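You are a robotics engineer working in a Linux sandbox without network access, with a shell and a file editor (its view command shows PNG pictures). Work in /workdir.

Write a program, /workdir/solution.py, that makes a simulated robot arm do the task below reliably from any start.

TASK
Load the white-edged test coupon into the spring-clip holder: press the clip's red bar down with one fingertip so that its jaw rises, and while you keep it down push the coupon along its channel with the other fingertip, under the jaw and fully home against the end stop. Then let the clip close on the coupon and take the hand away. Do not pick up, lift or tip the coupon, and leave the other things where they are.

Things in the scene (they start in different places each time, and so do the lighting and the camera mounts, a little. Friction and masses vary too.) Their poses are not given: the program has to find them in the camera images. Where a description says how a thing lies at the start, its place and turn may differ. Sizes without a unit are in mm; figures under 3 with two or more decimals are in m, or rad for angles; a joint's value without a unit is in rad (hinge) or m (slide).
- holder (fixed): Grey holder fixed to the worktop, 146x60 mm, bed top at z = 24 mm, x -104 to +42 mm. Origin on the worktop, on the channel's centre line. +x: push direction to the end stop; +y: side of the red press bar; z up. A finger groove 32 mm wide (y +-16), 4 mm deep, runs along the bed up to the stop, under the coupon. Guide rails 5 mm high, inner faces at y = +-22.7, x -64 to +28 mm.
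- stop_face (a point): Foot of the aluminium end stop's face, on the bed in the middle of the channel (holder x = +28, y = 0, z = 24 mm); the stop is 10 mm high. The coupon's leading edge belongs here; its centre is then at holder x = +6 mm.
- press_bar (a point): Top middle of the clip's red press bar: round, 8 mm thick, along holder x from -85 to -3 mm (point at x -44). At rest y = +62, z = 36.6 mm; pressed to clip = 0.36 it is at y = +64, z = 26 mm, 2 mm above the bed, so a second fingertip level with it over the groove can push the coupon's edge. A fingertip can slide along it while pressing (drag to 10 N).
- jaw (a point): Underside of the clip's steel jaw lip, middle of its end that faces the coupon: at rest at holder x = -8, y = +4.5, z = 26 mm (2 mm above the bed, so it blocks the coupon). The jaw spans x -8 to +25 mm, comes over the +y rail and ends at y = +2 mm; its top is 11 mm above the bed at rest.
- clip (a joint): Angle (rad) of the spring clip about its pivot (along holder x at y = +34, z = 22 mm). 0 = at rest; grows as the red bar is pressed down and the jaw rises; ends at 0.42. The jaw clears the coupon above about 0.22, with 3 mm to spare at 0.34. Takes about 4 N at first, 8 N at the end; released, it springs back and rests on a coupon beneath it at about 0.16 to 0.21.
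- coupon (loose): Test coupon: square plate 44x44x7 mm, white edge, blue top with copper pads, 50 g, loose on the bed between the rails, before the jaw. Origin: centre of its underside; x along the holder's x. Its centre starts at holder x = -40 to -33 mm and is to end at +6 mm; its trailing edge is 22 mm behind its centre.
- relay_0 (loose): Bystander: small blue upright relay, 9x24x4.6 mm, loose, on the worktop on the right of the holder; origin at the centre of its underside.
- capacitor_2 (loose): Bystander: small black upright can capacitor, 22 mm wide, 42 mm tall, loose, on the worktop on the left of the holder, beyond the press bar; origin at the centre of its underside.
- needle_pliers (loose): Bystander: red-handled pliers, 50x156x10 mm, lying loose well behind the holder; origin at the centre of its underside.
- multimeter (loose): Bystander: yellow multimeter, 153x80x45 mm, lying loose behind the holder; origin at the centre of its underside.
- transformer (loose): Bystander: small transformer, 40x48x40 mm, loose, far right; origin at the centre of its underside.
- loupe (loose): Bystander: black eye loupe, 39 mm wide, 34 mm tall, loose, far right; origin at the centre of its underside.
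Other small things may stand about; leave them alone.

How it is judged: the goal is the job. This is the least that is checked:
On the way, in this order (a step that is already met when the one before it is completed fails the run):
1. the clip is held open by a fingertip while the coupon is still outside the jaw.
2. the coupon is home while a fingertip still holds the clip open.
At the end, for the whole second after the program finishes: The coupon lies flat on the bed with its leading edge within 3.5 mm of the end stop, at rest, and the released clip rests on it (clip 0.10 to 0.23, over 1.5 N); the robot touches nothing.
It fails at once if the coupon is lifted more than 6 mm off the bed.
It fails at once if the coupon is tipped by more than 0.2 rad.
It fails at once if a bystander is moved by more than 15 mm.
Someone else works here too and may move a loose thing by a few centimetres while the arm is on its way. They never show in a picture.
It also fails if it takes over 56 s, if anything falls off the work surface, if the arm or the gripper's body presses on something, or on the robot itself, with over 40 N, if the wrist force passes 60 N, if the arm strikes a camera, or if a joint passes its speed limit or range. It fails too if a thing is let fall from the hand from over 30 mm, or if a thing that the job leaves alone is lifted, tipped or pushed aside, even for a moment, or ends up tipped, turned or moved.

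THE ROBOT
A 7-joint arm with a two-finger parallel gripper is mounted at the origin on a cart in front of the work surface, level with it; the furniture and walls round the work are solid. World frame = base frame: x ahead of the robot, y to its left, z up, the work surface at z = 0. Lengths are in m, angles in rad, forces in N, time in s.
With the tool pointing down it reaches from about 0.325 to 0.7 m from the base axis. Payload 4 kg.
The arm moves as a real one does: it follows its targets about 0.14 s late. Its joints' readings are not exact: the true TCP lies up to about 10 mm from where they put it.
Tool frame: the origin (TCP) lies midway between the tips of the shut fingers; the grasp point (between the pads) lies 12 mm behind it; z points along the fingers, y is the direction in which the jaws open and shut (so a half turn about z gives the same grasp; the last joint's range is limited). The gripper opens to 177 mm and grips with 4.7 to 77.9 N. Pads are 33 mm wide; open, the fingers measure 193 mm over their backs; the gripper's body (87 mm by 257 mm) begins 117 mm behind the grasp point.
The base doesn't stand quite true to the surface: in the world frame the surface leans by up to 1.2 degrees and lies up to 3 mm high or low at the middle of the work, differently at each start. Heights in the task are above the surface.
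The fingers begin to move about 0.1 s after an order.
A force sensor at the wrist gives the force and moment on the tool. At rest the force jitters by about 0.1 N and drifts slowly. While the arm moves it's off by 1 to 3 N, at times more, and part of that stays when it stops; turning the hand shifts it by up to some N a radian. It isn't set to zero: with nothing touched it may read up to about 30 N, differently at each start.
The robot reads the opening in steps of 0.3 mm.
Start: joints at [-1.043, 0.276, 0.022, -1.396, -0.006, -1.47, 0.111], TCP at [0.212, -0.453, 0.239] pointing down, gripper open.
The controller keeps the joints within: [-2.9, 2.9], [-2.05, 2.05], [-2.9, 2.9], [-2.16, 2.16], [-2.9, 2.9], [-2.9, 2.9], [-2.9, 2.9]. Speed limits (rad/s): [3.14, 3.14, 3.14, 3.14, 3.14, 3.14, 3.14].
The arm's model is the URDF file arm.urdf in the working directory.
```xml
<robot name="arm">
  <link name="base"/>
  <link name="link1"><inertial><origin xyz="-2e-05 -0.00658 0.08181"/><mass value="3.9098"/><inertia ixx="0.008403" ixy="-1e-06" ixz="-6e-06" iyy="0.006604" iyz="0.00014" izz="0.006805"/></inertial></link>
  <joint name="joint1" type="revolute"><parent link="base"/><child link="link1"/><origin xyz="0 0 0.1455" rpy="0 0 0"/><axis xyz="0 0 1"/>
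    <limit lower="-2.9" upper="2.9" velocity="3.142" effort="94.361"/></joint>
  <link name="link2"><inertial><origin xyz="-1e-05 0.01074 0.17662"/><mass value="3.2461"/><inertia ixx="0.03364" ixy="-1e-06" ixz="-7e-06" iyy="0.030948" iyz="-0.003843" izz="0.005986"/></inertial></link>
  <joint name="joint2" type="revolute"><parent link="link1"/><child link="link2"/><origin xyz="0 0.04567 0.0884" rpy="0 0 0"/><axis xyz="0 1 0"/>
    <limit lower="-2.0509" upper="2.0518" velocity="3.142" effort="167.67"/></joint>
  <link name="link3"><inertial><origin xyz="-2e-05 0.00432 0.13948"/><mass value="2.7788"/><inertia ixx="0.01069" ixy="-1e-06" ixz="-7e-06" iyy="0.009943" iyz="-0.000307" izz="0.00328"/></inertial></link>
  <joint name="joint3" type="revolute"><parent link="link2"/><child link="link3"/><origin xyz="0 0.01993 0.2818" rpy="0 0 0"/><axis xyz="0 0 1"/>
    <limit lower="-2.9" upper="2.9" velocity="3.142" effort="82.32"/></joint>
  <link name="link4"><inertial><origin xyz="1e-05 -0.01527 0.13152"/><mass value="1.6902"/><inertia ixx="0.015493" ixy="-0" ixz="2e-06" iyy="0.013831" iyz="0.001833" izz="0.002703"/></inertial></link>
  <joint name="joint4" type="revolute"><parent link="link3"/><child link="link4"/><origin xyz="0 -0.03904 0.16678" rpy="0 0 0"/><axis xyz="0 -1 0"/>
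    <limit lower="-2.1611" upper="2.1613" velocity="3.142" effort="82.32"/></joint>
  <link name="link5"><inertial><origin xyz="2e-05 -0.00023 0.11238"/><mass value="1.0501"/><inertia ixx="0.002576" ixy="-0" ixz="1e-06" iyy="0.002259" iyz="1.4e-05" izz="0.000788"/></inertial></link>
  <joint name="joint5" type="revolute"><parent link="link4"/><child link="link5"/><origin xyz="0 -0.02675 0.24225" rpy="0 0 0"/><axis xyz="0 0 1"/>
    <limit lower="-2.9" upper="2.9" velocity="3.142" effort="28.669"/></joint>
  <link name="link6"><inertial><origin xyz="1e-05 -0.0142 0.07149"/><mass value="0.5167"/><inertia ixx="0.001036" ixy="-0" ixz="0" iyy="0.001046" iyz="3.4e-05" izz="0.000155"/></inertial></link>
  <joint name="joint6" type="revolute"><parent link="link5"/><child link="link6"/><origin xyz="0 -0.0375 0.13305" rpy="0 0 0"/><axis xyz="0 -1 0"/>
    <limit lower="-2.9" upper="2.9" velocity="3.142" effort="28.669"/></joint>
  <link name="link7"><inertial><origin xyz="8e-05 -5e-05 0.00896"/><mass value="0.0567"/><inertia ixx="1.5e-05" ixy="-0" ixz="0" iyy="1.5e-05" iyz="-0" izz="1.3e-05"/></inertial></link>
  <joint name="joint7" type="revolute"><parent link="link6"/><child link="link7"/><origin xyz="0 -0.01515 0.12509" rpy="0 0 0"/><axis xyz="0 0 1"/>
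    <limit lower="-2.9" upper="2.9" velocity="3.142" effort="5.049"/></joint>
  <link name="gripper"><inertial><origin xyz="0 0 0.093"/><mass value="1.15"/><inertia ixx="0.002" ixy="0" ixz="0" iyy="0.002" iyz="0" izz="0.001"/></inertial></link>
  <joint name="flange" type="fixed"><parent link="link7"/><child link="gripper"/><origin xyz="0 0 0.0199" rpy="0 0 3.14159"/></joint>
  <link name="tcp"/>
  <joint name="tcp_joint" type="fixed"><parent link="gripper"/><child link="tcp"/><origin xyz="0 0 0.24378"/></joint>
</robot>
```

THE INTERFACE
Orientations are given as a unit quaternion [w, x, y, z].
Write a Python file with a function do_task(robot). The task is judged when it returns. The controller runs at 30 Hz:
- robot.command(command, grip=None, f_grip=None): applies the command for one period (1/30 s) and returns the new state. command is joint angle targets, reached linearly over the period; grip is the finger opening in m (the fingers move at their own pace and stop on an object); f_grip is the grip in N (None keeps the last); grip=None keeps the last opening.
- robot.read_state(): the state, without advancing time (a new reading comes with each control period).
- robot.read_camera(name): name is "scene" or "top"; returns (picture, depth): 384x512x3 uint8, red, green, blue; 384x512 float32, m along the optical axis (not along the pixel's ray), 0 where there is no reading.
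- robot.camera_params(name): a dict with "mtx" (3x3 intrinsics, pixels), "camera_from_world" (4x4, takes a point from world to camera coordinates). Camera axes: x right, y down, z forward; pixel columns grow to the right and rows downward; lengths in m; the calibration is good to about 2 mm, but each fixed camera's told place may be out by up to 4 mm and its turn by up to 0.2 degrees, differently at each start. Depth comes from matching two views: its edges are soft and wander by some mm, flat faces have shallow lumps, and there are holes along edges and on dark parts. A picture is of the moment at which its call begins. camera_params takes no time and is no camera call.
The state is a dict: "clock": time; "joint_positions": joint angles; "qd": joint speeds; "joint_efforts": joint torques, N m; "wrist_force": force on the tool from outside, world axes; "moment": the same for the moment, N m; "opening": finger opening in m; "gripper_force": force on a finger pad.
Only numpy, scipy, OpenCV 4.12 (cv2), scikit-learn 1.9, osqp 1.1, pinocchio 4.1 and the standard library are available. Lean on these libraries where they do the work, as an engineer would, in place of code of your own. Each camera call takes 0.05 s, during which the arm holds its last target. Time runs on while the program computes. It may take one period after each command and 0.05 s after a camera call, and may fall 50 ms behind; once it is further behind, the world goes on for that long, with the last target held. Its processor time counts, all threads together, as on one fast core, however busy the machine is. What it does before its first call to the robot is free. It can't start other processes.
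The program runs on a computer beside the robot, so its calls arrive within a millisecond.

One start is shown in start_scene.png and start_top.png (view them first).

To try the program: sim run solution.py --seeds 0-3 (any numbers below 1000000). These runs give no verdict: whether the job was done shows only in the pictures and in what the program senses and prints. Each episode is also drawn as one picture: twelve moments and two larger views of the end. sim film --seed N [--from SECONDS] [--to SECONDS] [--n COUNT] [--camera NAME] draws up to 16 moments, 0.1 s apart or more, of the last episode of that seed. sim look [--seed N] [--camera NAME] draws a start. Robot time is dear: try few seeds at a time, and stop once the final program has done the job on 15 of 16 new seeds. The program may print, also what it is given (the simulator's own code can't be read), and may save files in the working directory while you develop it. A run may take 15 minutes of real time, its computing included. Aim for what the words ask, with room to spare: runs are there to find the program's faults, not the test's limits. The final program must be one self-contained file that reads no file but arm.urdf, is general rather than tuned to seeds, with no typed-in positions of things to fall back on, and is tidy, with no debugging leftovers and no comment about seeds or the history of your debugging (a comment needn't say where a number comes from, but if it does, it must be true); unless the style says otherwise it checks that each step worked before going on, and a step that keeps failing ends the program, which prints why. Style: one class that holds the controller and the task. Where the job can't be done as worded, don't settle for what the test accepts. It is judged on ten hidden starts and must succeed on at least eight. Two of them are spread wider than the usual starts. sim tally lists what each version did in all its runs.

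View /workdir/start_scene.png

View /workdir/start_top.png

```bash
cd /workdir; ls -la; cat arm.urdf | head -60; sim --help; nproc; python -V
```

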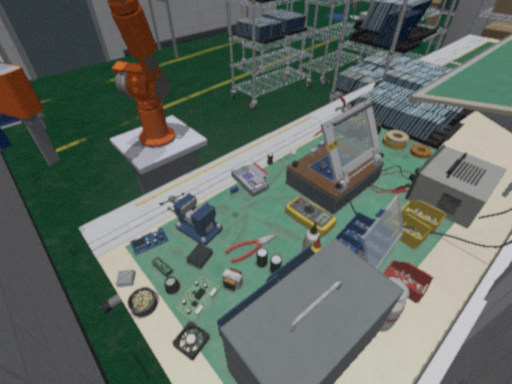

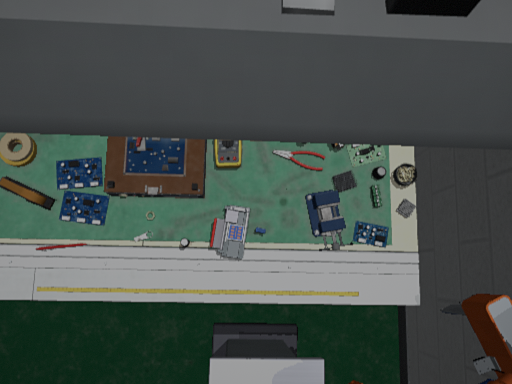

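```text
total 556
drwxr-xr-x  3 agent agent   4096 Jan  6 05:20 .
drwxr-xr-x 23 root  root    4096 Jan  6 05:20 ..
-rw-r--r--  1 agent agent   3474 Jan  1  1970 arm.urdf
drwxr-xr-x  2 agent agent   4096 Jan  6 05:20 pics
-rw-r--r--  1 agent agent 330630 Jan  1  1970 start_scene.png
-rw-r--r--  1 agent agent 218524 Jan  1  1970 start_top.png
<robot name="arm">
  <link name="base"/>
  <link name="link1"><inertial><origin xyz="-2e-05 -0.00658 0.08181"/><mass value="3.9098"/><inertia ixx="0.008403" ixy="-1e-06" ixz="-6e-06" iyy="0.006604" iyz="0.00014" izz="0.006805"/></inertial></link>
  <joint name="joint1" type="revolute"><parent link="base"/><child link="link1"/><origin xyz="0 0 0.1455" rpy="0 0 0"/><axis xyz="0 0 1"/>
    <limit lower="-2.9" upper="2.9" velocity="3.142" effort="94.361"/></joint>
  <link name="link2"><inertial><origin xyz="-1e-05 0.01074 0.17662"/><mass value="3.2461"/><inertia ixx="0.03364" ixy="-1e-06" ixz="-7e-06" iyy="0.030948" iyz="-0.003843" izz="0.005986"/></inertial></link>
  <joint name="joint2" type="revolute"><parent link="link1"/><child link="link2"/><origin xyz="0 0.04567 0.0884" rpy="0 0 0"/><axis xyz="0 1 0"/>
    <limit lower="-2.0509" upper="2.0518" velocity="3.142" effort="167.67"/></joint>
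  <link name="link3"><inertial><origin xyz="-2e-05 0.00432 0.13948"/><mass value="2.7788"/><inertia ixx="0.01069" ixy="-1e-06" ixz="-7e-06" iyy="0.009943" iyz="-0.000307" izz="0.00328"/></inertial></link>
  <joint name="joint3" type="revolute"><parent link="link2"/><child link="link3"/><origin xyz="0 0.01993 0.2818" rpy="0 0 0"/><axis xyz="0 0 1"/>
    <limit lower="-2.9" upper="2.9" velocity="3.142" effort="82.32"/></joint>
  <link name="link4"><inertial><origin xyz="1e-05 -0.01527 0.13152"/><mass value="1.6902"/><inertia ixx="0.015493" ixy="-0" ixz="2e-06" iyy="0.013831" iyz="0.001833" izz="0.002703"/></inertial></link>
  <joint name="joint4" type="revolute"><parent link="link3"/><child link="link4"/><origin xyz="0 -0.03904 0.16678" rpy="0 0 0"/><axis xyz="0 -1 0"/>
    <limit lower="-2.1611" upper="2.1613" velocity="3.142" effort="82.32"/></joint>
  <link name="link5"><inertial><origin xyz="2e-05 -0.00023 0.11238"/><mass value="1.0501"/><inertia ixx="0.002576" ixy="-0" ixz="1e-06" iyy="0.002259" iyz="1.4e-05" izz="0.000788"/></inertial></link>
  <joint name="joint5" type="revolute"><parent link="link4"/><child link="link5"/><origin xyz="0 -0.02675 0.24225" rpy="0 0 0"/><axis xyz="0 0 1"/>
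    <limit lower="-2.9" upper="2.9" velocity="3.142" effort="28.669"/></joint>
  <link name="link6"><inertial><origin xyz="1e-05 -0.0142 0.07149"/><mass value="0.5167"/><inertia ixx="0.001036" ixy="-0" ixz="0" iyy="0.001046" iyz="3.4e-05" izz="0.000155"/></inertial></link>
  <joint name="joint6" type="revolute"><parent link="link5"/><child link="link6"/><origin xyz="0 -0.0375 0.13305" rpy="0 0 0"/><axis xyz="0 -1 0"/>
    <limit lower="-2.9" upper="2.9" velocity="3.142" effort="28.669"/></joint>
  <link name="link7"><inertial><origin xyz="8e-05 -5e-05 0.00896"/><mass value="0.0567"/><inertia ixx="1.5e-05" ixy="-0" ixz="0" iyy="1.5e-05" iyz="-0" izz="1.3e-05"/></inertial></link>
  <joint name="joint7" type="revolute"><parent link="link6"/><child link="link7"/><origin xyz="0 -0.01515 0.12509" rpy="0 0 0"/><axis xyz="0 0 1"/>
    <limit lower="-2.9" upper="2.9" velocity="3.142" effort="5.049"/></joint>
  <link name="gripper"><inertial><origin xyz="0 0 0.093"/><mass value="1.15"/><inertia ixx="0.002" ixy="0" ixz="0" iyy="0.002" iyz="0" izz="0.001"/></inertial></link>
  <joint name="flange" type="fixed"><parent link="link7"/><child link="gripper"/><origin xyz="0 0 0.0199" rpy="0 0 3.14159"/></joint>
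  <link name="tcp"/>
  <joint name="tcp_joint" type="fixed"><parent link="gripper"/><child link="tcp"/><origin xyz="0 0 0.24378"/></joint>
</robot>usage: sim [-h] {run,look,film,tally} ...

positional arguments:
  {run,look,film,tally}

options:
  -h, --help            show this help message and exit
4
Python 3.13.15
```

```bash
cd /workdir; sim run --help; sim look --help; sim film --help; sim tally --help; ls pics
mkdir -p dev data; cat > dev/grab.py <<'E'
import numpy as np, time, os, glob
def do_task(robot):
    d={}
    for n in ("scene","top"):
        ims=[robot.read_camera(n) for _ in range(4)]
        d[n+"_rgb"]=np.array([i[0] for i in ims]); d[n+"_d"]=np.array([i[1] for i in ims])
        p=robot.camera_params(n); d[n+"_K"]=p["mtx"]; d[n+"_T"]=p["camera_from_world"]
        print(p)
    print(robot.read_state())
    k=len(glob.glob("/workdir/data/g_*.npz"))
    np.savez_compressed("/workdir/data/g_%d.npz"%k,**d)
E
time sim run dev/grab.py --seeds 0-0; ls data pics
```

```text
usage: sim run [-h] [--seeds SEEDS] [--film] program

positional arguments:
  program

options:
  -h, --help     show this help message and exit
  --seeds SEEDS
  --film
usage: sim look [-h] [--seed SEED] [--camera CAMERA]

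options:
  -h, --help       show this help message and exit
  --seed SEED
  --camera CAMERA
usage: sim film [-h] [--seed SEED] [--from START] [--to STOP] [--n N]
                [--camera CAMERA]

options:
  -h, --help       show this help message and exit
  --seed SEED
  --from START
  --to STOP
  --n N
  --camera CAMERA
usage: sim tally [-h] [program]

positional arguments:
  program

options:
  -h, --help  show this help message and exit
seed 0: ran (2.24 s, 0.54 s of it while the program computed)
  peaks (forces smoothed over 0.04 s; joint_speed as a share of its limit): {'wrist_N': 0.2, 'joint_speed': 0.0}
  printed:
    {'mtx': array([[299.60761735,   0.        , 253.55098104],
           [  0.        , 299.60761735, 192.0750837 ],
           [  0.        ,   0.        ,   1.        ]]), 'camera_from_world': array([[ 0.64458502,  0.76445264, -0.01105947, -0.3934879 ],
           [ 0.48810632, -0.42261805, -0.7636401 , -0.22829316],
           [-0.58844062,  0.48683277, -0.64554743,  1.3516736 ],
           [ 0.        ,  0.        ,  0.        ,  1.        ]])}
    {'mtx': array([[475.07827327,   0.        , 263.53488399],
           [  0.        , 475.07827327, 189.05041963],
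           [  0.        ,   0.        ,   1.        ]]), 'camera_from_world': array([[ 0.00410156, -0.99860217,  0.05269607,  0.04704647],
           [-0.98680643, -0.01257099, -0.16141571,  0.61129714],
           [ 0.16185252, -0.05133877, -0.98547861,  1.27475859],
           [ 0.        ,  0.        ,  0.        ,  1.        ]])}
    {'clock': 0.4, 'joint_positions': array([-1.04123507,  0.27981815,  0.02609403, -1.3962162 , -0.00614704,
           -1.46796159,  0.11122681]), 'qd': array([ 7.82805786e-04, -1.71884143e-04, -1.42167958e-04,  1.55104489e-03,
            1.77413311e-03,  9.70307423e-05,  4.32500677e-04]), 'joint_efforts': array([-2.74317295e-01, -2.14458353e+01, -1.07412901e+00,  1.53991810e+01,
           -1.57660384e+00,  6.64487819e-02,  1.28125096e-02]), 'wrist_force': array([  6.7092747 ,  13.46937759, -22.64374385]), 'moment': array([0.40528825, 0.01381402, 0.11052013]), 'gripper_force': 0.0, 'opening': 0.177408}
1 run
data:
g_0.npz

pics:

real	0m11.120s
user	0m0.031s
sys	0m0.000s
```

```bash
cd /workdir; sim run dev/grab.py --seeds 1-7 | grep seed; ls data pics
cat > dev/view.py <<'E'
import numpy as np, cv2, glob
rows=[]
for k in range(8):
    d=np.load(f"data/g_{k}.npz")
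    r=[]
    for n in ("top","scene"):
        K=d[n+"_K"];T=d[n+"_T"]
        if k==0: print(n,np.linalg.inv(T)[:3,3])
        im=d[n+"_rgb"].mean(0).astype(np.uint8)
        xs=np.linspace(.65,.35,400);ys=np.linspace(.25,-.15,533)
        X,Y=np.meshgrid(xs,ys,indexing='ij')
        P=np.stack([X,Y,0*X+.028,1+0*X],-1)@T.T
        uv=(P[...,:3]/P[...,2:3])@K.T
        r.append(cv2.remap(im,uv[...,0].astype('f4'),uv[...,1].astype('f4'),cv2.INTER_CUBIC))
    rows.append(np.hstack(r))
cv2.imwrite("pics/a.png",np.vstack([np.hstack(rows[i:i+2]) for i in range(0,8,2)])[...,::-1])
E
python dev/view.py
```

View /workdir/pics/a.png

```text
seed 1: ran (2.27 s, 0.57 s of it while the program computed)
seed 2: ran (2.23 s, 0.53 s of it while the program computed)
seed 3: ran (2.25 s, 0.55 s of it while the program computed)
seed 4: ran (2.27 s, 0.57 s of it while the program computed)
seed 5: ran (2.28 s, 0.57 s of it while the program computed)
seed 6: ran (2.2 s, 0.5 s of it while the program computed)
seed 7: ran (2.24 s, 0.54 s of it while the program computed)
data:
g_0.npz
g_1.npz
g_2.npz
g_3.npz
g_4.npz
g_5.npz
g_6.npz
g_7.npz

pics:
top [0.39671609 0.12010985 1.35244112]
scene [ 1.16044739 -0.45371695  0.69388384]
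```

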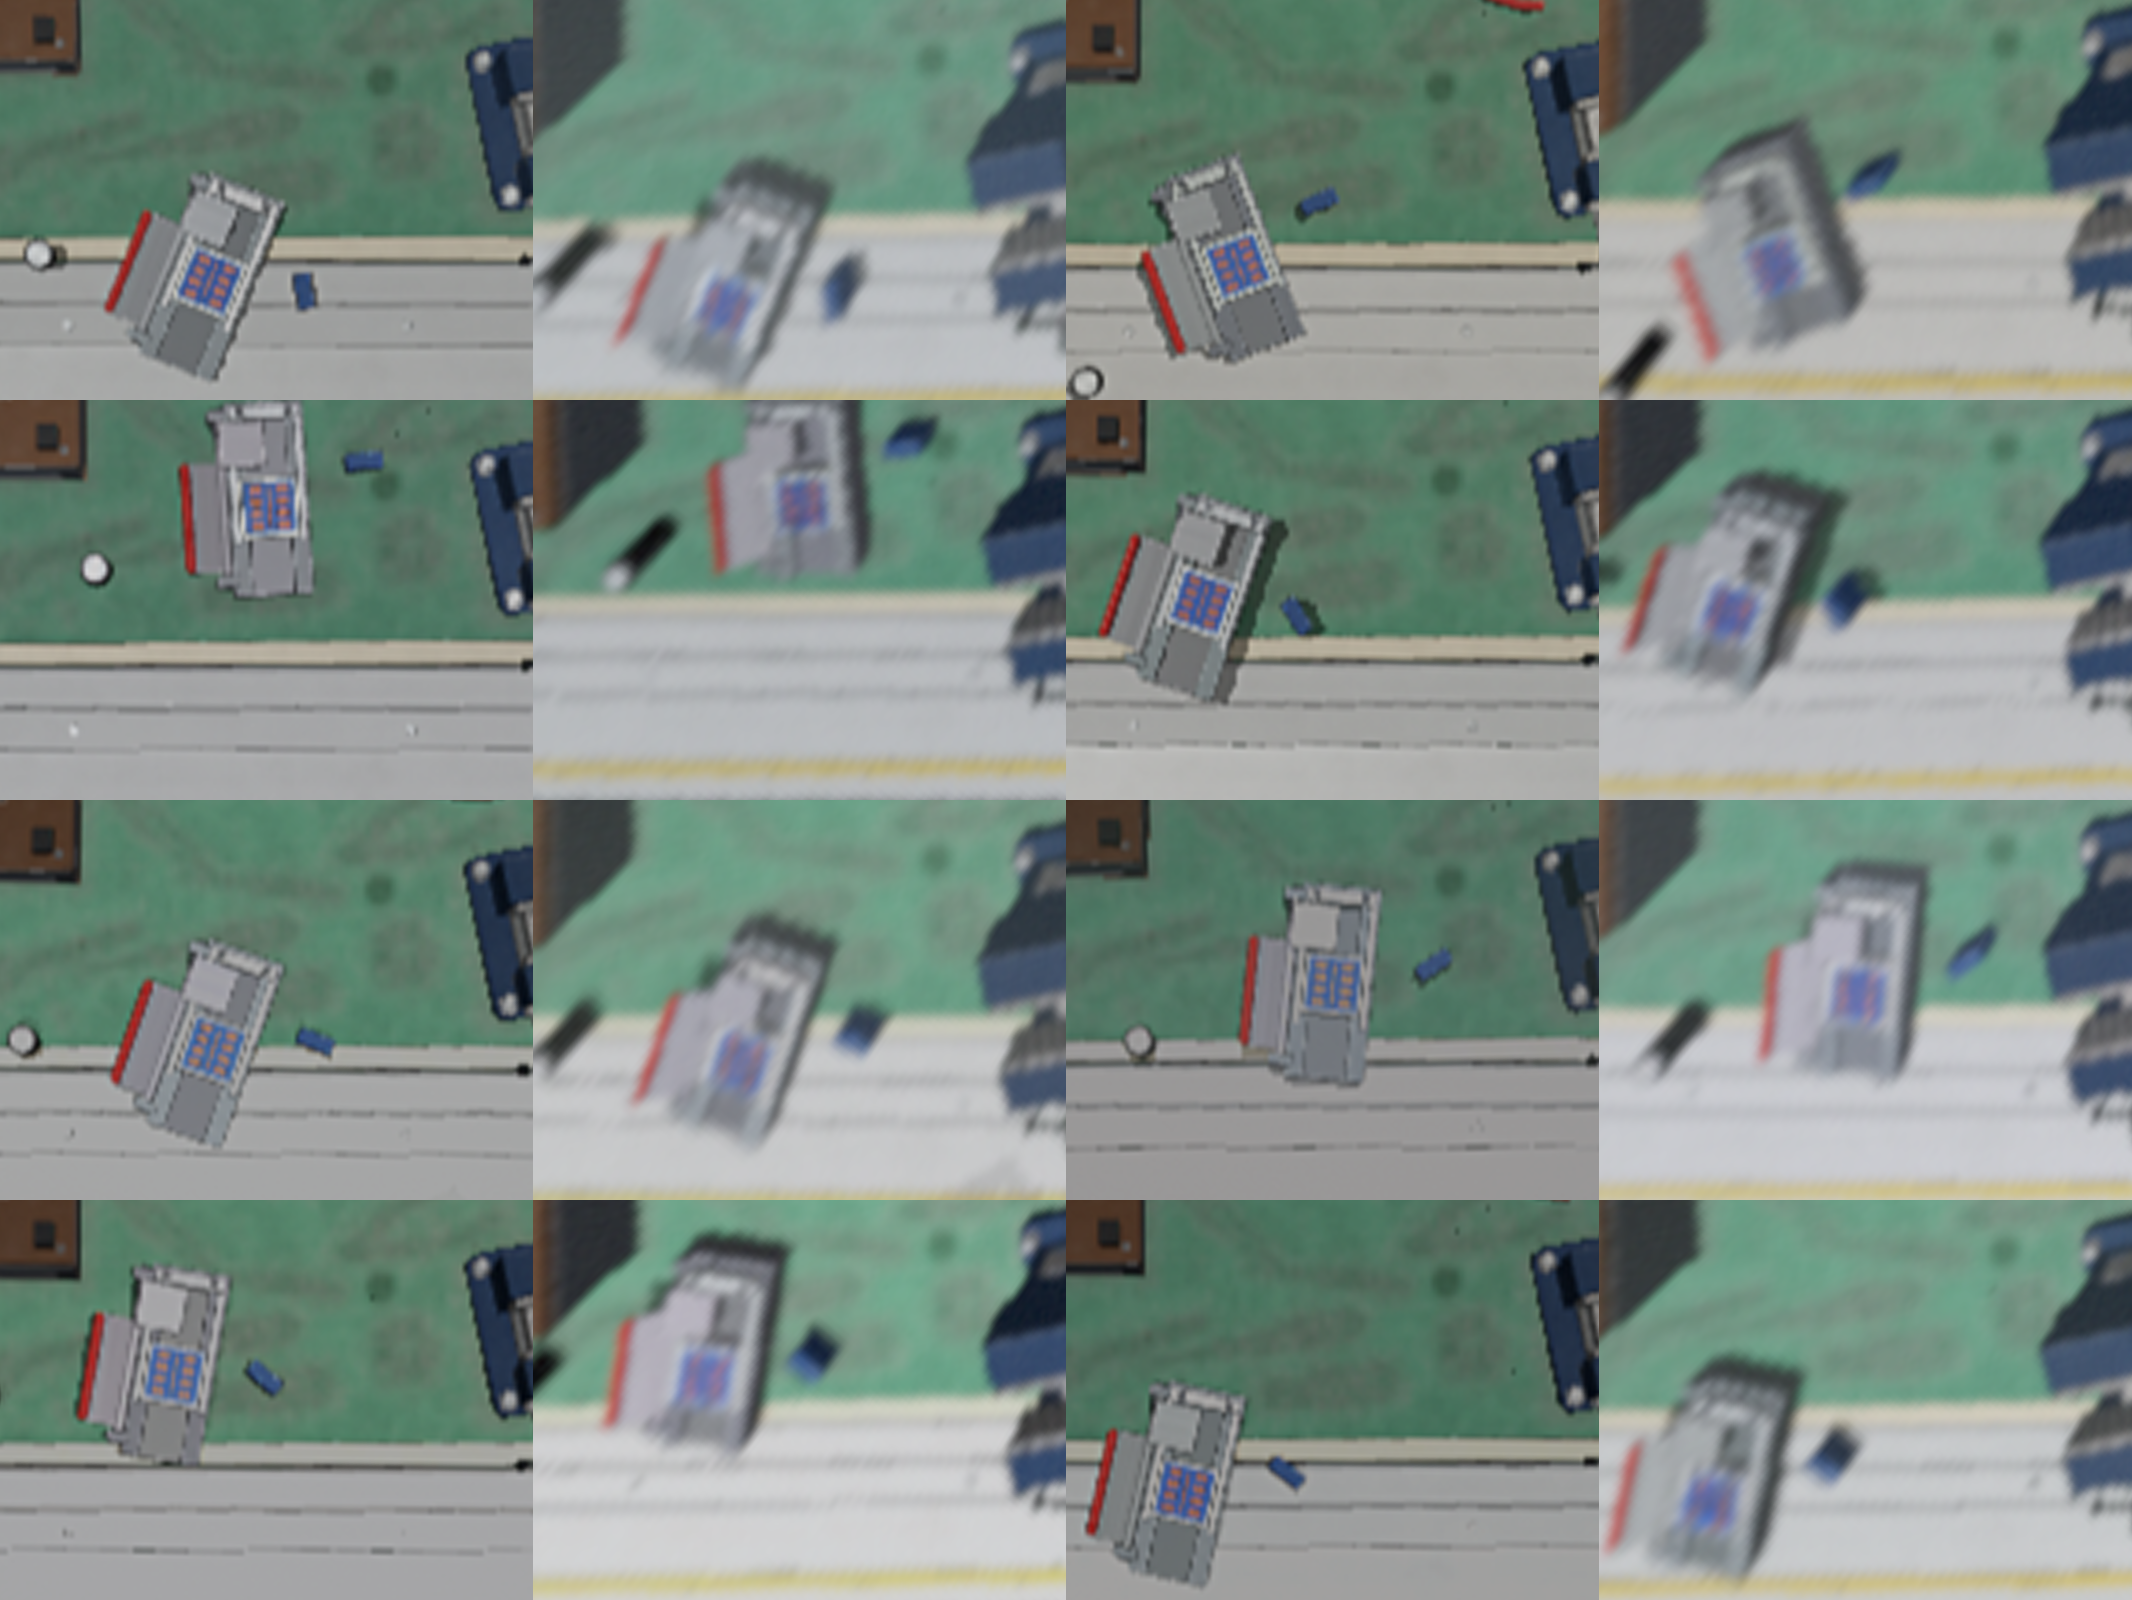

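```bash
cd /workdir; cat > dev/hm.py <<'E'
import numpy as np, cv2
import matplotlib; matplotlib.use("Agg")
E
python -c "import matplotlib" ; cat > dev/hm.py <<'E'
import numpy as np, cv2
d=np.load("data/g_3.npz")
out=[]
for n in ("top","scene"):
    K=d[n+"_K"];T=np.linalg.inv(d[n+"_T"]);D=d[n+"_d"][0]
    print("frame diffs",np.abs(d[n+"_d"][0]-d[n+"_d"][1])[200:240,200:260].mean(),np.abs(d[n+"_rgb"][0].astype(int)-d[n+"_rgb"][1]).mean())
    v,u=np.mgrid[:384,:512]
    P=np.stack([(u-K[0,2])/K[0,0]*D,(v-K[1,2])/K[1,1]*D,D],-1)@T[:3,:3].T+T[:3,3]
    r=[]
    for lo,hi in((-.02,.06),(0,1.0)):
        c=cv2.applyColorMap(np.clip((P[...,2]-lo)/(hi-lo)*255,0,255).astype('u1'),cv2.COLORMAP_TURBO);c[D==0]=0
        r.append(cv2.resize(c,None,fx=2,fy=2,interpolation=0))
    out.append(np.hstack(r))
    if n=="top":
        for vv in (10,60,100,125): print(P[vv,250])
cv2.imwrite("pics/a.png",np.vstack(out))
E
python dev/hm.py; sim look --seed 3 --camera foo
```

View /workdir/pics/a.png

```text
frame diffs 0.046795204 0.5685746934678819
[0.53984696 0.09097424 1.09122126]
[0.51681724 0.09126874 1.06750053]
[0.49685922 0.09149235 1.04415076]
[0.37818733 0.09810377 1.3720392 ]
frame diffs 0.016901493 1.9590827094184027
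Traceback (most recent call last):
  File "<string>", line 1, in <module>
    import matplotlib
ModuleNotFoundError: No module named 'matplotlib'
refused: cameras: scene, top
```

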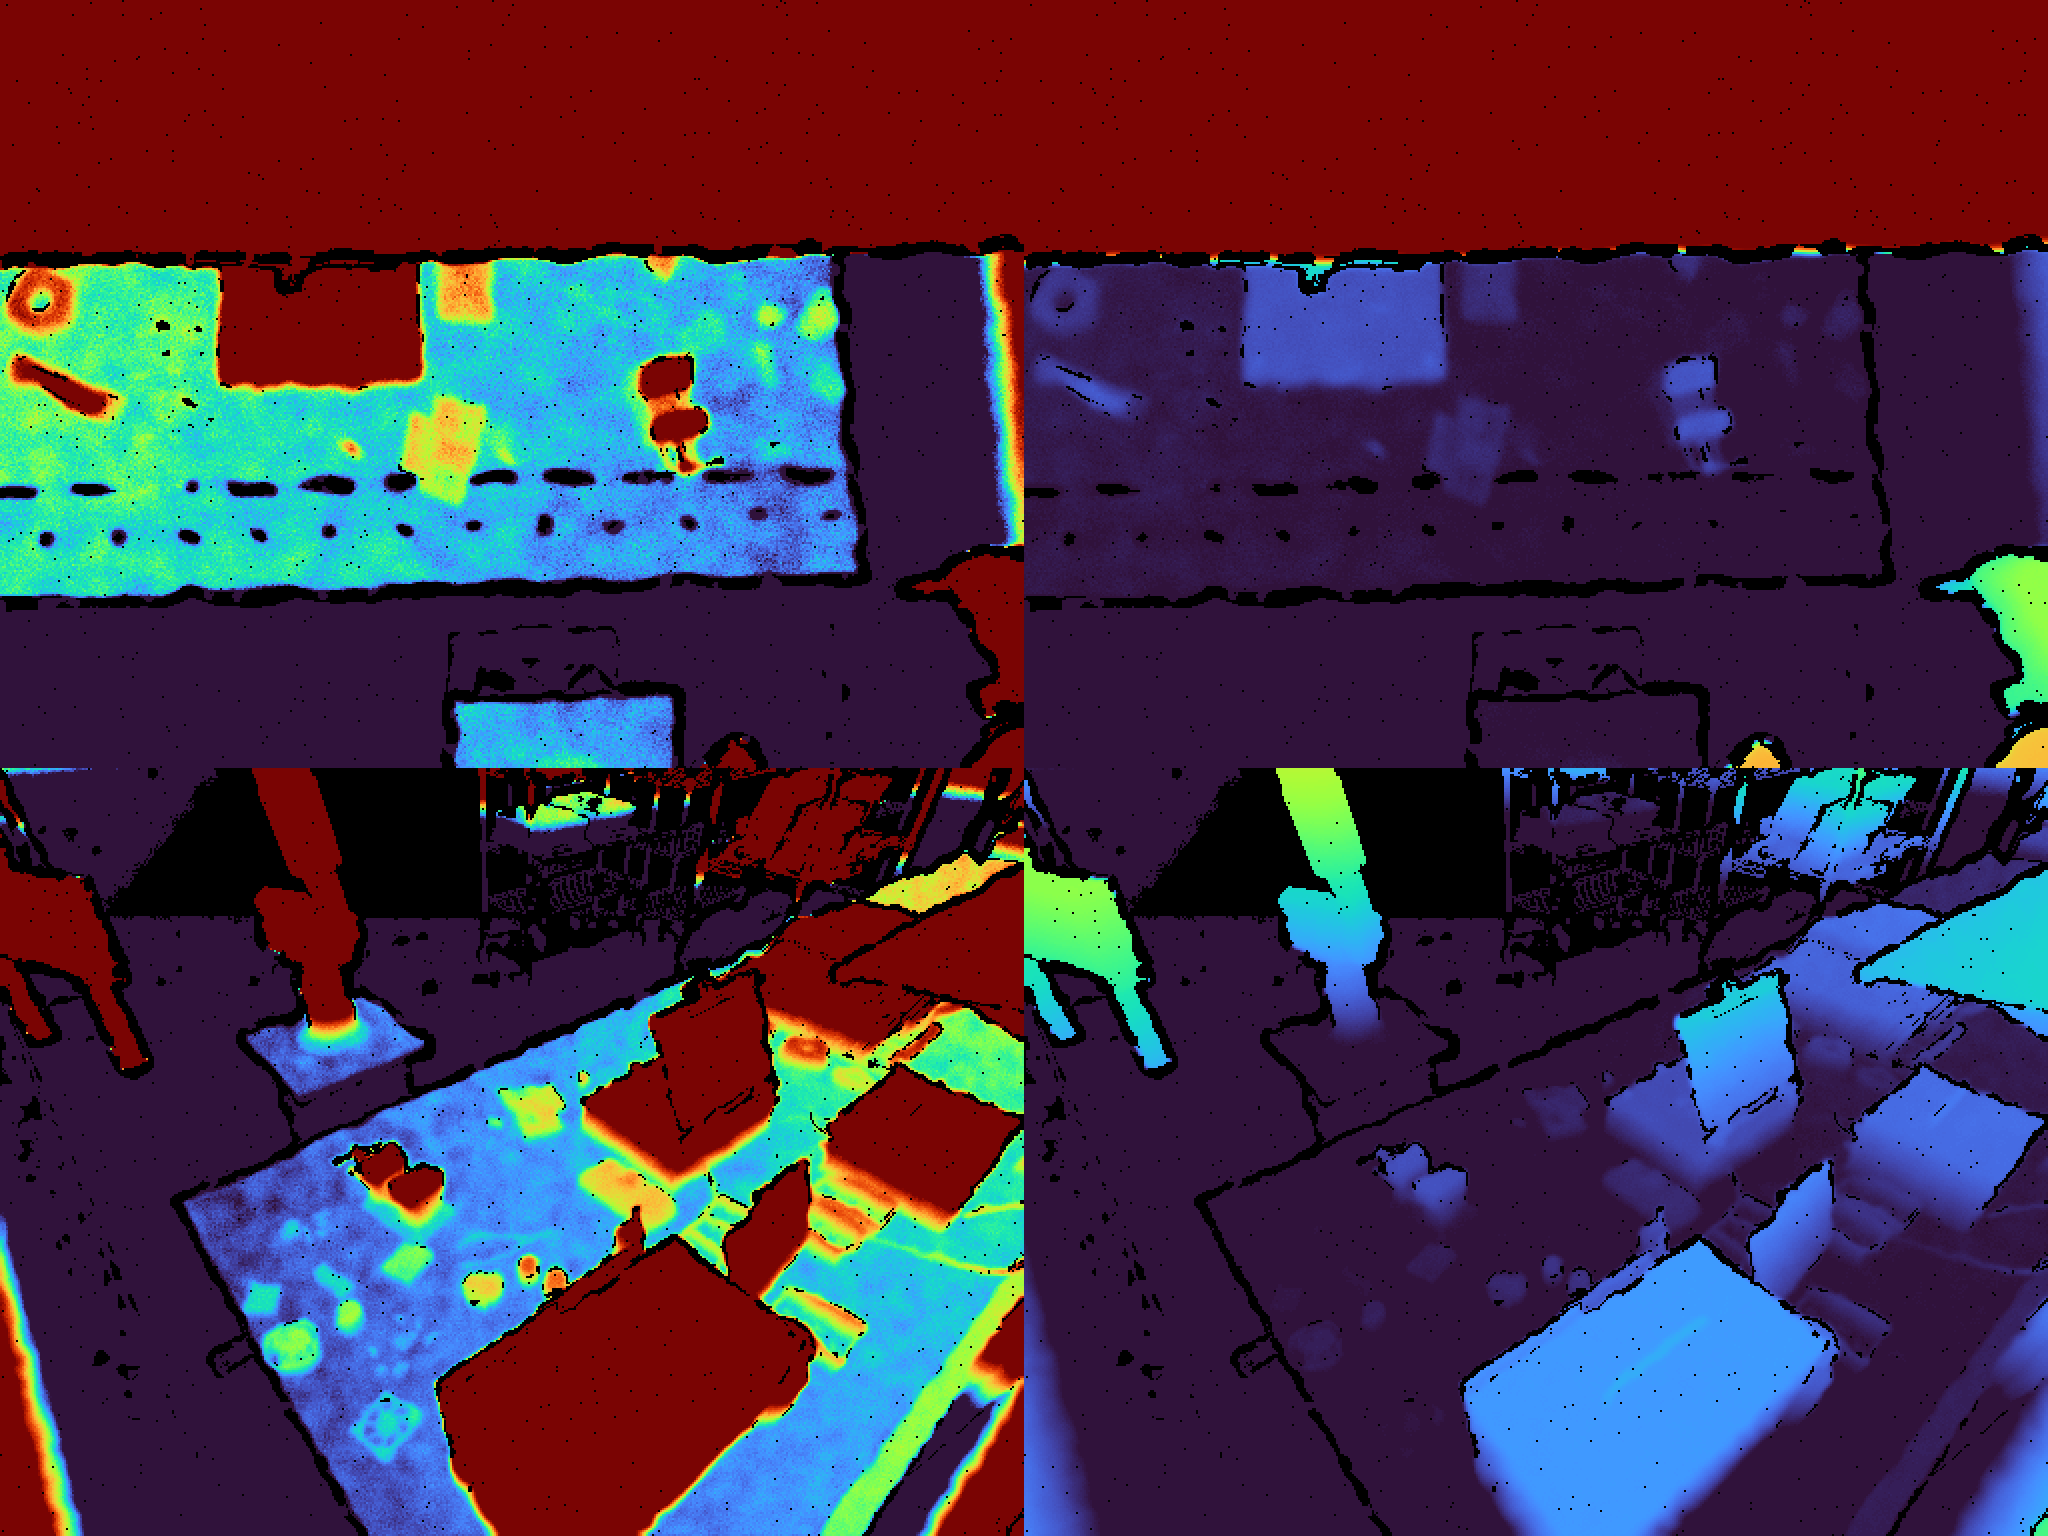

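```bash
cd /workdir; cat > dev/grip.py <<'E'
import numpy as np, pinocchio as pin, cv2
from scipy.spatial.transform import Rotation as Ro
m=pin.buildModelFromUrdf("arm.urdf");D=m.createData();F=m.getFrameId("tcp")
def fk(q):
    pin.framesForwardKinematics(m,D,q);return D.oMf[F].translation.copy(),D.oMf[F].rotation.copy()
def ik(p,R,q):
    q=q.copy()
    for _ in range(20):
        a,B=fk(q);e=np.r_[p-a,pin.log3(R@B.T)]
        if np.abs(e).max()<1e-6:break
        J=pin.computeFrameJacobian(m,D,q,F,pin.LOCAL_WORLD_ALIGNED)
        q+=J.T@np.linalg.solve(J@J.T+1e-5*np.eye(6),e)
    return q
def do_task(robot):
    q=robot.read_state()["joint_positions"].copy();log=[];ims={}
    print(fk(q))
    def go(p,R,T,g):
        nonlocal q
        a,B=fk(q);w=pin.log3(R@B.T);n=int(T*30)
        for i in range(n+12):
            s=min(1,(i+1)/n);s=s**3*(10-15*s+6*s*s)
            q=ik(a+s*(np.array(p)-a),pin.exp3(s*w)@B,q);st=robot.command(q,g)
            log.append(np.r_[st["clock"],fk(q)[0],fk(st["joint_positions"])[0],st["wrist_force"],st["moment"],st["opening"],st["gripper_force"]])
        print(q.round(2))
    def snap(k):
        for n in("scene","top"):
            ims[k+n],ims[k+n+"d"]=robot.read_camera(n);c=robot.camera_params(n);ims[n+"K"]=c["mtx"];ims[n+"T"]=c["camera_from_world"]
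        ims[k+"p"],ims[k+"R"]=fk(q)
    R0=np.diag([-1.,1,-1]) if fk(q)[1][0,0]<0 else np.diag([1.,-1,-1])
    rz=lambda a:Ro.from_euler('z',a).as_matrix()
    go([.62,-.33,.36],rz(-.2)@R0,2,.06);snap("a")
    go([.62,-.33,.36],rz(-.2-np.pi/2)@R0,1.5,.06);snap("b")
    go([.45,0,.12],R0,2.5,.06);snap("c")
    go([.45,0,.10],R0,2,.06)
    go([.45,0.02,.10],R0,2,.06)
    go([.47,0.02,.10],R0,2,.06)
    np.savez("data/grip.npz",log=np.array(log),**ims)
E
sim run dev/grip.py --seeds 0-0 --film; ls pics
```

```text
seed 0: stopped at 1.47 s: joint 5 passed its speed limit (1.47 s)
  peaks (forces smoothed over 0.04 s; joint_speed as a share of its limit): {'wrist_N': 1.66, 'joint_speed': 1.1}
  printed:
    (array([ 0.21522328, -0.45226749,  0.23629876]), array([[ 4.29660774e-01, -9.02990317e-01, -3.26953905e-04],
           [-9.02986817e-01, -4.29660069e-01,  2.65201600e-03],
           [-2.53522380e-03, -8.44232180e-04, -9.99996430e-01]]))
seed 0 drawn, picture: /workdir/pics/film_9_0.png
1 run
a.png
film_9_0.png
```

```bash
cd /workdir; sed -i 's/\[.62,-.33,.36\]/[.55,-.27,.25]/' dev/grip.py; sim run dev/grip.py --seeds 0-0 --film; ls pics
```

```text
seed 0: ran (16.0 s)
  peaks (forces smoothed over 0.04 s; joint_speed as a share of its limit): {'wrist_N': 1.09, 'joint_speed': 0.58}
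  printed:
    (array([ 0.21522328, -0.45226749,  0.23629876]), array([[ 4.29660774e-01, -9.02990317e-01, -3.26953905e-04],
           [-9.02986817e-01, -4.29660069e-01,  2.65201600e-03],
           [-2.53522380e-03, -8.44232180e-04, -9.99996430e-01]]))
    [-0.6   0.5   0.42 -1.05 -0.19 -1.63 -0.04]
    [-0.44  0.53  0.13 -0.98 -0.07 -1.63  1.44]
    [-0.22  0.19  0.4  -1.84 -0.08 -1.13  0.21]
    [-0.21  0.21  0.4  -1.88 -0.09 -1.07  0.22]
    [-0.18  0.21  0.41 -1.88 -0.09 -1.08  0.27]
    [-0.18  0.25  0.42 -1.82 -0.11 -1.09  0.27]
seed 0 drawn, picture: /workdir/pics/film_10_0.png
1 run
a.png
film_10_0.png
film_9_0.png
```

```bash
cd /workdir; cat > dev/v2.py <<'E'
import numpy as np, cv2
d=np.load("data/grip.npz")
o=[]
for k in "abc":
    K=d["sceneK"];T=d["sceneT"];p=d[k+"p"]+[0,0,.05]
    u=K@(T[:3,:3]@p+T[:3,3]);u=u[:2]/u[2]
    c=cv2.getRectSubPix(d[k+"scene"],(110,110),tuple(u));o.append(cv2.resize(c,None,fx=6,fy=6,interpolation=cv2.INTER_CUBIC))
cv2.imwrite("pics/a.png",np.hstack(o)[...,::-1])
np.set_printoptions(precision=2,suppress=True,linewidth=200)
L=d["log"]
for r in L[-220::5]:print(round(r[0],2),r[1:4]*1e3,(r[4:7]-r[1:4])*1e3,r[7:10],r[10:13],r[13:]*1e3)
E
python dev/v2.py
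```

View /workdir/pics/a.png

View /workdir/pics/film_10_0.png

```text
7.3 [450.   0. 120.] [-0.01 -0.52  0.03] [  6.36  13.42 -22.78] [ 0.25 -0.17 -0.03] [59.98  0.  ]
7.57 [450.     0.   119.99] [-0.31 -2.49 -0.02] [  6.55  13.25 -22.69] [ 0.23 -0.18 -0.03] [59.98  0.  ]
7.73 [450.     0.   119.74] [-0.05 -0.43  0.28] [  6.49  13.89 -22.67] [ 0.27 -0.18 -0.04] [59.98  0.  ]
7.9 [450.     0.   118.84] [-0.01 -0.16  0.88] [  6.36  13.64 -22.69] [ 0.26 -0.17 -0.04] [59.98  0.  ]
8.07 [450.     0.   117.17] [ 0.13 -0.3   1.96] [  6.28  13.45 -22.62] [ 0.24 -0.17 -0.02] [59.98  0.  ]
8.23 [450.     0.   114.77] [ 0.37 -0.09  3.11] [  6.38  13.42 -22.29] [ 0.24 -0.17 -0.04] [59.98  0.  ]
8.4 [450.     0.   111.86] [0.2  0.08 2.93] [  6.22  13.22 -22.46] [ 0.24 -0.16 -0.03] [59.98  0.  ]
8.57 [450.     0.   108.75] [0.11 0.29 2.66] [  6.49  13.4  -22.82] [ 0.26 -0.16 -0.03] [59.98  0.  ]
8.73 [450.     0.   105.78] [0.09 0.5  2.39] [  6.65  13.44 -22.48] [ 0.25 -0.18 -0.02] [59.98  0.  ]
8.9 [450.     0.   103.26] [0.1 0.7 2. ] [  6.2   13.26 -22.82] [ 0.25 -0.16 -0.02] [59.98  0.  ]
9.07 [450.     0.   101.43] [0.05 0.35 1.47] [  6.06  13.11 -22.77] [ 0.25 -0.16 -0.03] [59.98  0.  ]
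9.23 [450.     0.   100.38] [0.02 0.14 0.87] [  6.18  13.38 -22.7 ] [ 0.24 -0.17 -0.03] [59.98  0.  ]
9.4 [450.    -0.   100.02] [0.01 0.06 0.34] [  6.39  13.34 -22.61] [ 0.25 -0.17 -0.03] [59.98  0.  ]
9.57 [450.  -0. 100.] [0.01 0.02 0.07] [  6.37  13.36 -22.57] [ 0.24 -0.16 -0.03] [59.98  0.  ]
9.73 [450.  -0. 100.] [0.01 0.01 0.02] [  6.27  13.41 -22.73] [ 0.24 -0.17 -0.03] [59.98  0.  ]
9.9 [450.  -0. 100.] [0.01 0.01 0.01] [  6.27  13.43 -22.73] [ 0.25 -0.17 -0.03] [59.98  0.  ]
10.07 [450.    0.1 100. ] [ 0.01 -0.1   0.  ] [  6.3   13.17 -22.52] [ 0.25 -0.16 -0.04] [59.98  0.  ]
10.23 [450.     0.71 100.  ] [-0.01 -0.55 -0.  ] [  6.23  13.27 -22.63] [ 0.24 -0.17 -0.03] [59.98  0.  ]
10.4 [450.     2.07 100.  ] [-0.07 -1.33 -0.04] [  6.22  13.38 -22.62] [ 0.25 -0.16 -0.02] [59.98  0.  ]
10.57 [450.    4.2 100. ] [-0.13 -2.51 -0.08] [  6.22  13.16 -22.67] [ 0.25 -0.17 -0.03] [59.98  0.  ]
10.73 [450.     6.93 100.  ] [-0.1  -2.68 -0.13] [  6.36  13.14 -22.78] [ 0.23 -0.16 -0.03] [59.98  0.  ]
10.9 [450.  10. 100.] [-0.06 -2.58 -0.19] [  6.52  13.31 -22.65] [ 0.25 -0.17 -0.04] [59.98  0.  ]
11.07 [450.    13.07 100.  ] [-0.03 -2.45 -0.23] [  6.44  13.4  -22.88] [ 0.25 -0.16 -0.03] [59.98  0.  ]
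11.23 [450.   15.8 100. ] [-0.01 -2.14 -0.25] [  6.22  13.62 -22.78] [ 0.25 -0.17 -0.03] [59.98  0.  ]
11.4 [450.    17.93 100.  ] [ 0.02 -1.65 -0.25] [  6.19  13.23 -22.64] [ 0.25 -0.16 -0.03] [59.98  0.  ]
11.57 [450.    19.29 100.  ] [ 0.04 -1.06 -0.25] [  6.26  13.5  -22.72] [ 0.25 -0.17 -0.04] [59.98  0.  ]
11.73 [450.   19.9 100. ] [ 0.06 -0.48 -0.24] [  6.59  13.29 -22.7 ] [ 0.24 -0.18 -0.03] [59.98  0.  ]
11.9 [450.  20. 100.] [ 0.07 -0.09 -0.24] [  6.53  13.3  -22.83] [ 0.25 -0.18 -0.03] [59.98  0.  ]
12.07 [450.  20. 100.] [ 0.07  0.01 -0.24] [  6.62  13.15 -22.75] [ 0.24 -0.17 -0.03] [59.98  0.  ]
12.23 [450.  20. 100.] [ 0.07  0.03 -0.24] [  6.48  13.45 -22.77] [ 0.25 -0.17 -0.03] [59.98  0.  ]
12.4 [450.02  20.   100.  ] [ 0.05  0.04 -0.24] [  6.39  13.4  -22.66] [ 0.25 -0.17 -0.03] [59.98  0.  ]
12.57 [450.38  20.   100.  ] [-0.31  0.06 -0.24] [  6.47  13.43 -22.86] [ 0.24 -0.18 -0.03] [59.98  0.  ]
12.73 [451.43  20.   100.  ] [-1.28 -0.08 -0.21] [  6.28  13.39 -22.78] [ 0.25 -0.17 -0.03] [59.98  0.  ]
12.9 [453.26  20.   100.  ] [-2.99 -0.33  0.11] [  6.14  13.41 -22.6 ] [ 0.24 -0.15 -0.03] [59.98  0.  ]
13.07 [455.78  20.   100.  ] [-2.61 -0.02  0.27] [  6.59  13.54 -22.62] [ 0.25 -0.15 -0.03] [59.98  0.  ]
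13.23 [458.75  20.   100.  ] [-2.59  0.23  0.09] [  6.3   13.42 -22.82] [ 0.24 -0.17 -0.04] [59.98  0.  ]
13.4 [461.86  20.   100.  ] [-2.56  0.41 -0.  ] [  6.15  13.42 -22.71] [ 0.25 -0.17 -0.03] [59.98  0.  ]
13.57 [464.77  20.   100.  ] [-2.35  0.57 -0.03] [  5.99  13.52 -22.79] [ 0.25 -0.16 -0.03] [59.98  0.  ]
13.73 [467.17  20.   100.  ] [-1.85  0.37 -0.02] [  6.36  13.49 -22.61] [ 0.25 -0.16 -0.03] [59.98  0.  ]
13.9 [468.84  20.   100.  ] [-1.15  0.18 -0.02] [  6.03  13.39 -22.52] [ 0.26 -0.17 -0.03] [59.98  0.  ]
14.07 [469.74  20.   100.  ] [-0.65  0.05 -0.01] [  6.2   13.64 -22.57] [ 0.25 -0.17 -0.02] [59.98  0.  ]
14.23 [469.99  20.   100.  ] [-0.21  0.   -0.  ] [  6.17  13.39 -22.56] [ 0.26 -0.16 -0.03] [59.98  0.  ]
14.4 [470.  20. 100.] [-0.02 -0.    0.  ] [  6.29  13.39 -22.78] [ 0.25 -0.16 -0.03] [59.98  0.  ]
14.57 [470.  20. 100.] [-0.   -0.01  0.  ] [  6.21  13.37 -22.47] [ 0.25 -0.16 -0.03] [59.98  0.  ]
```

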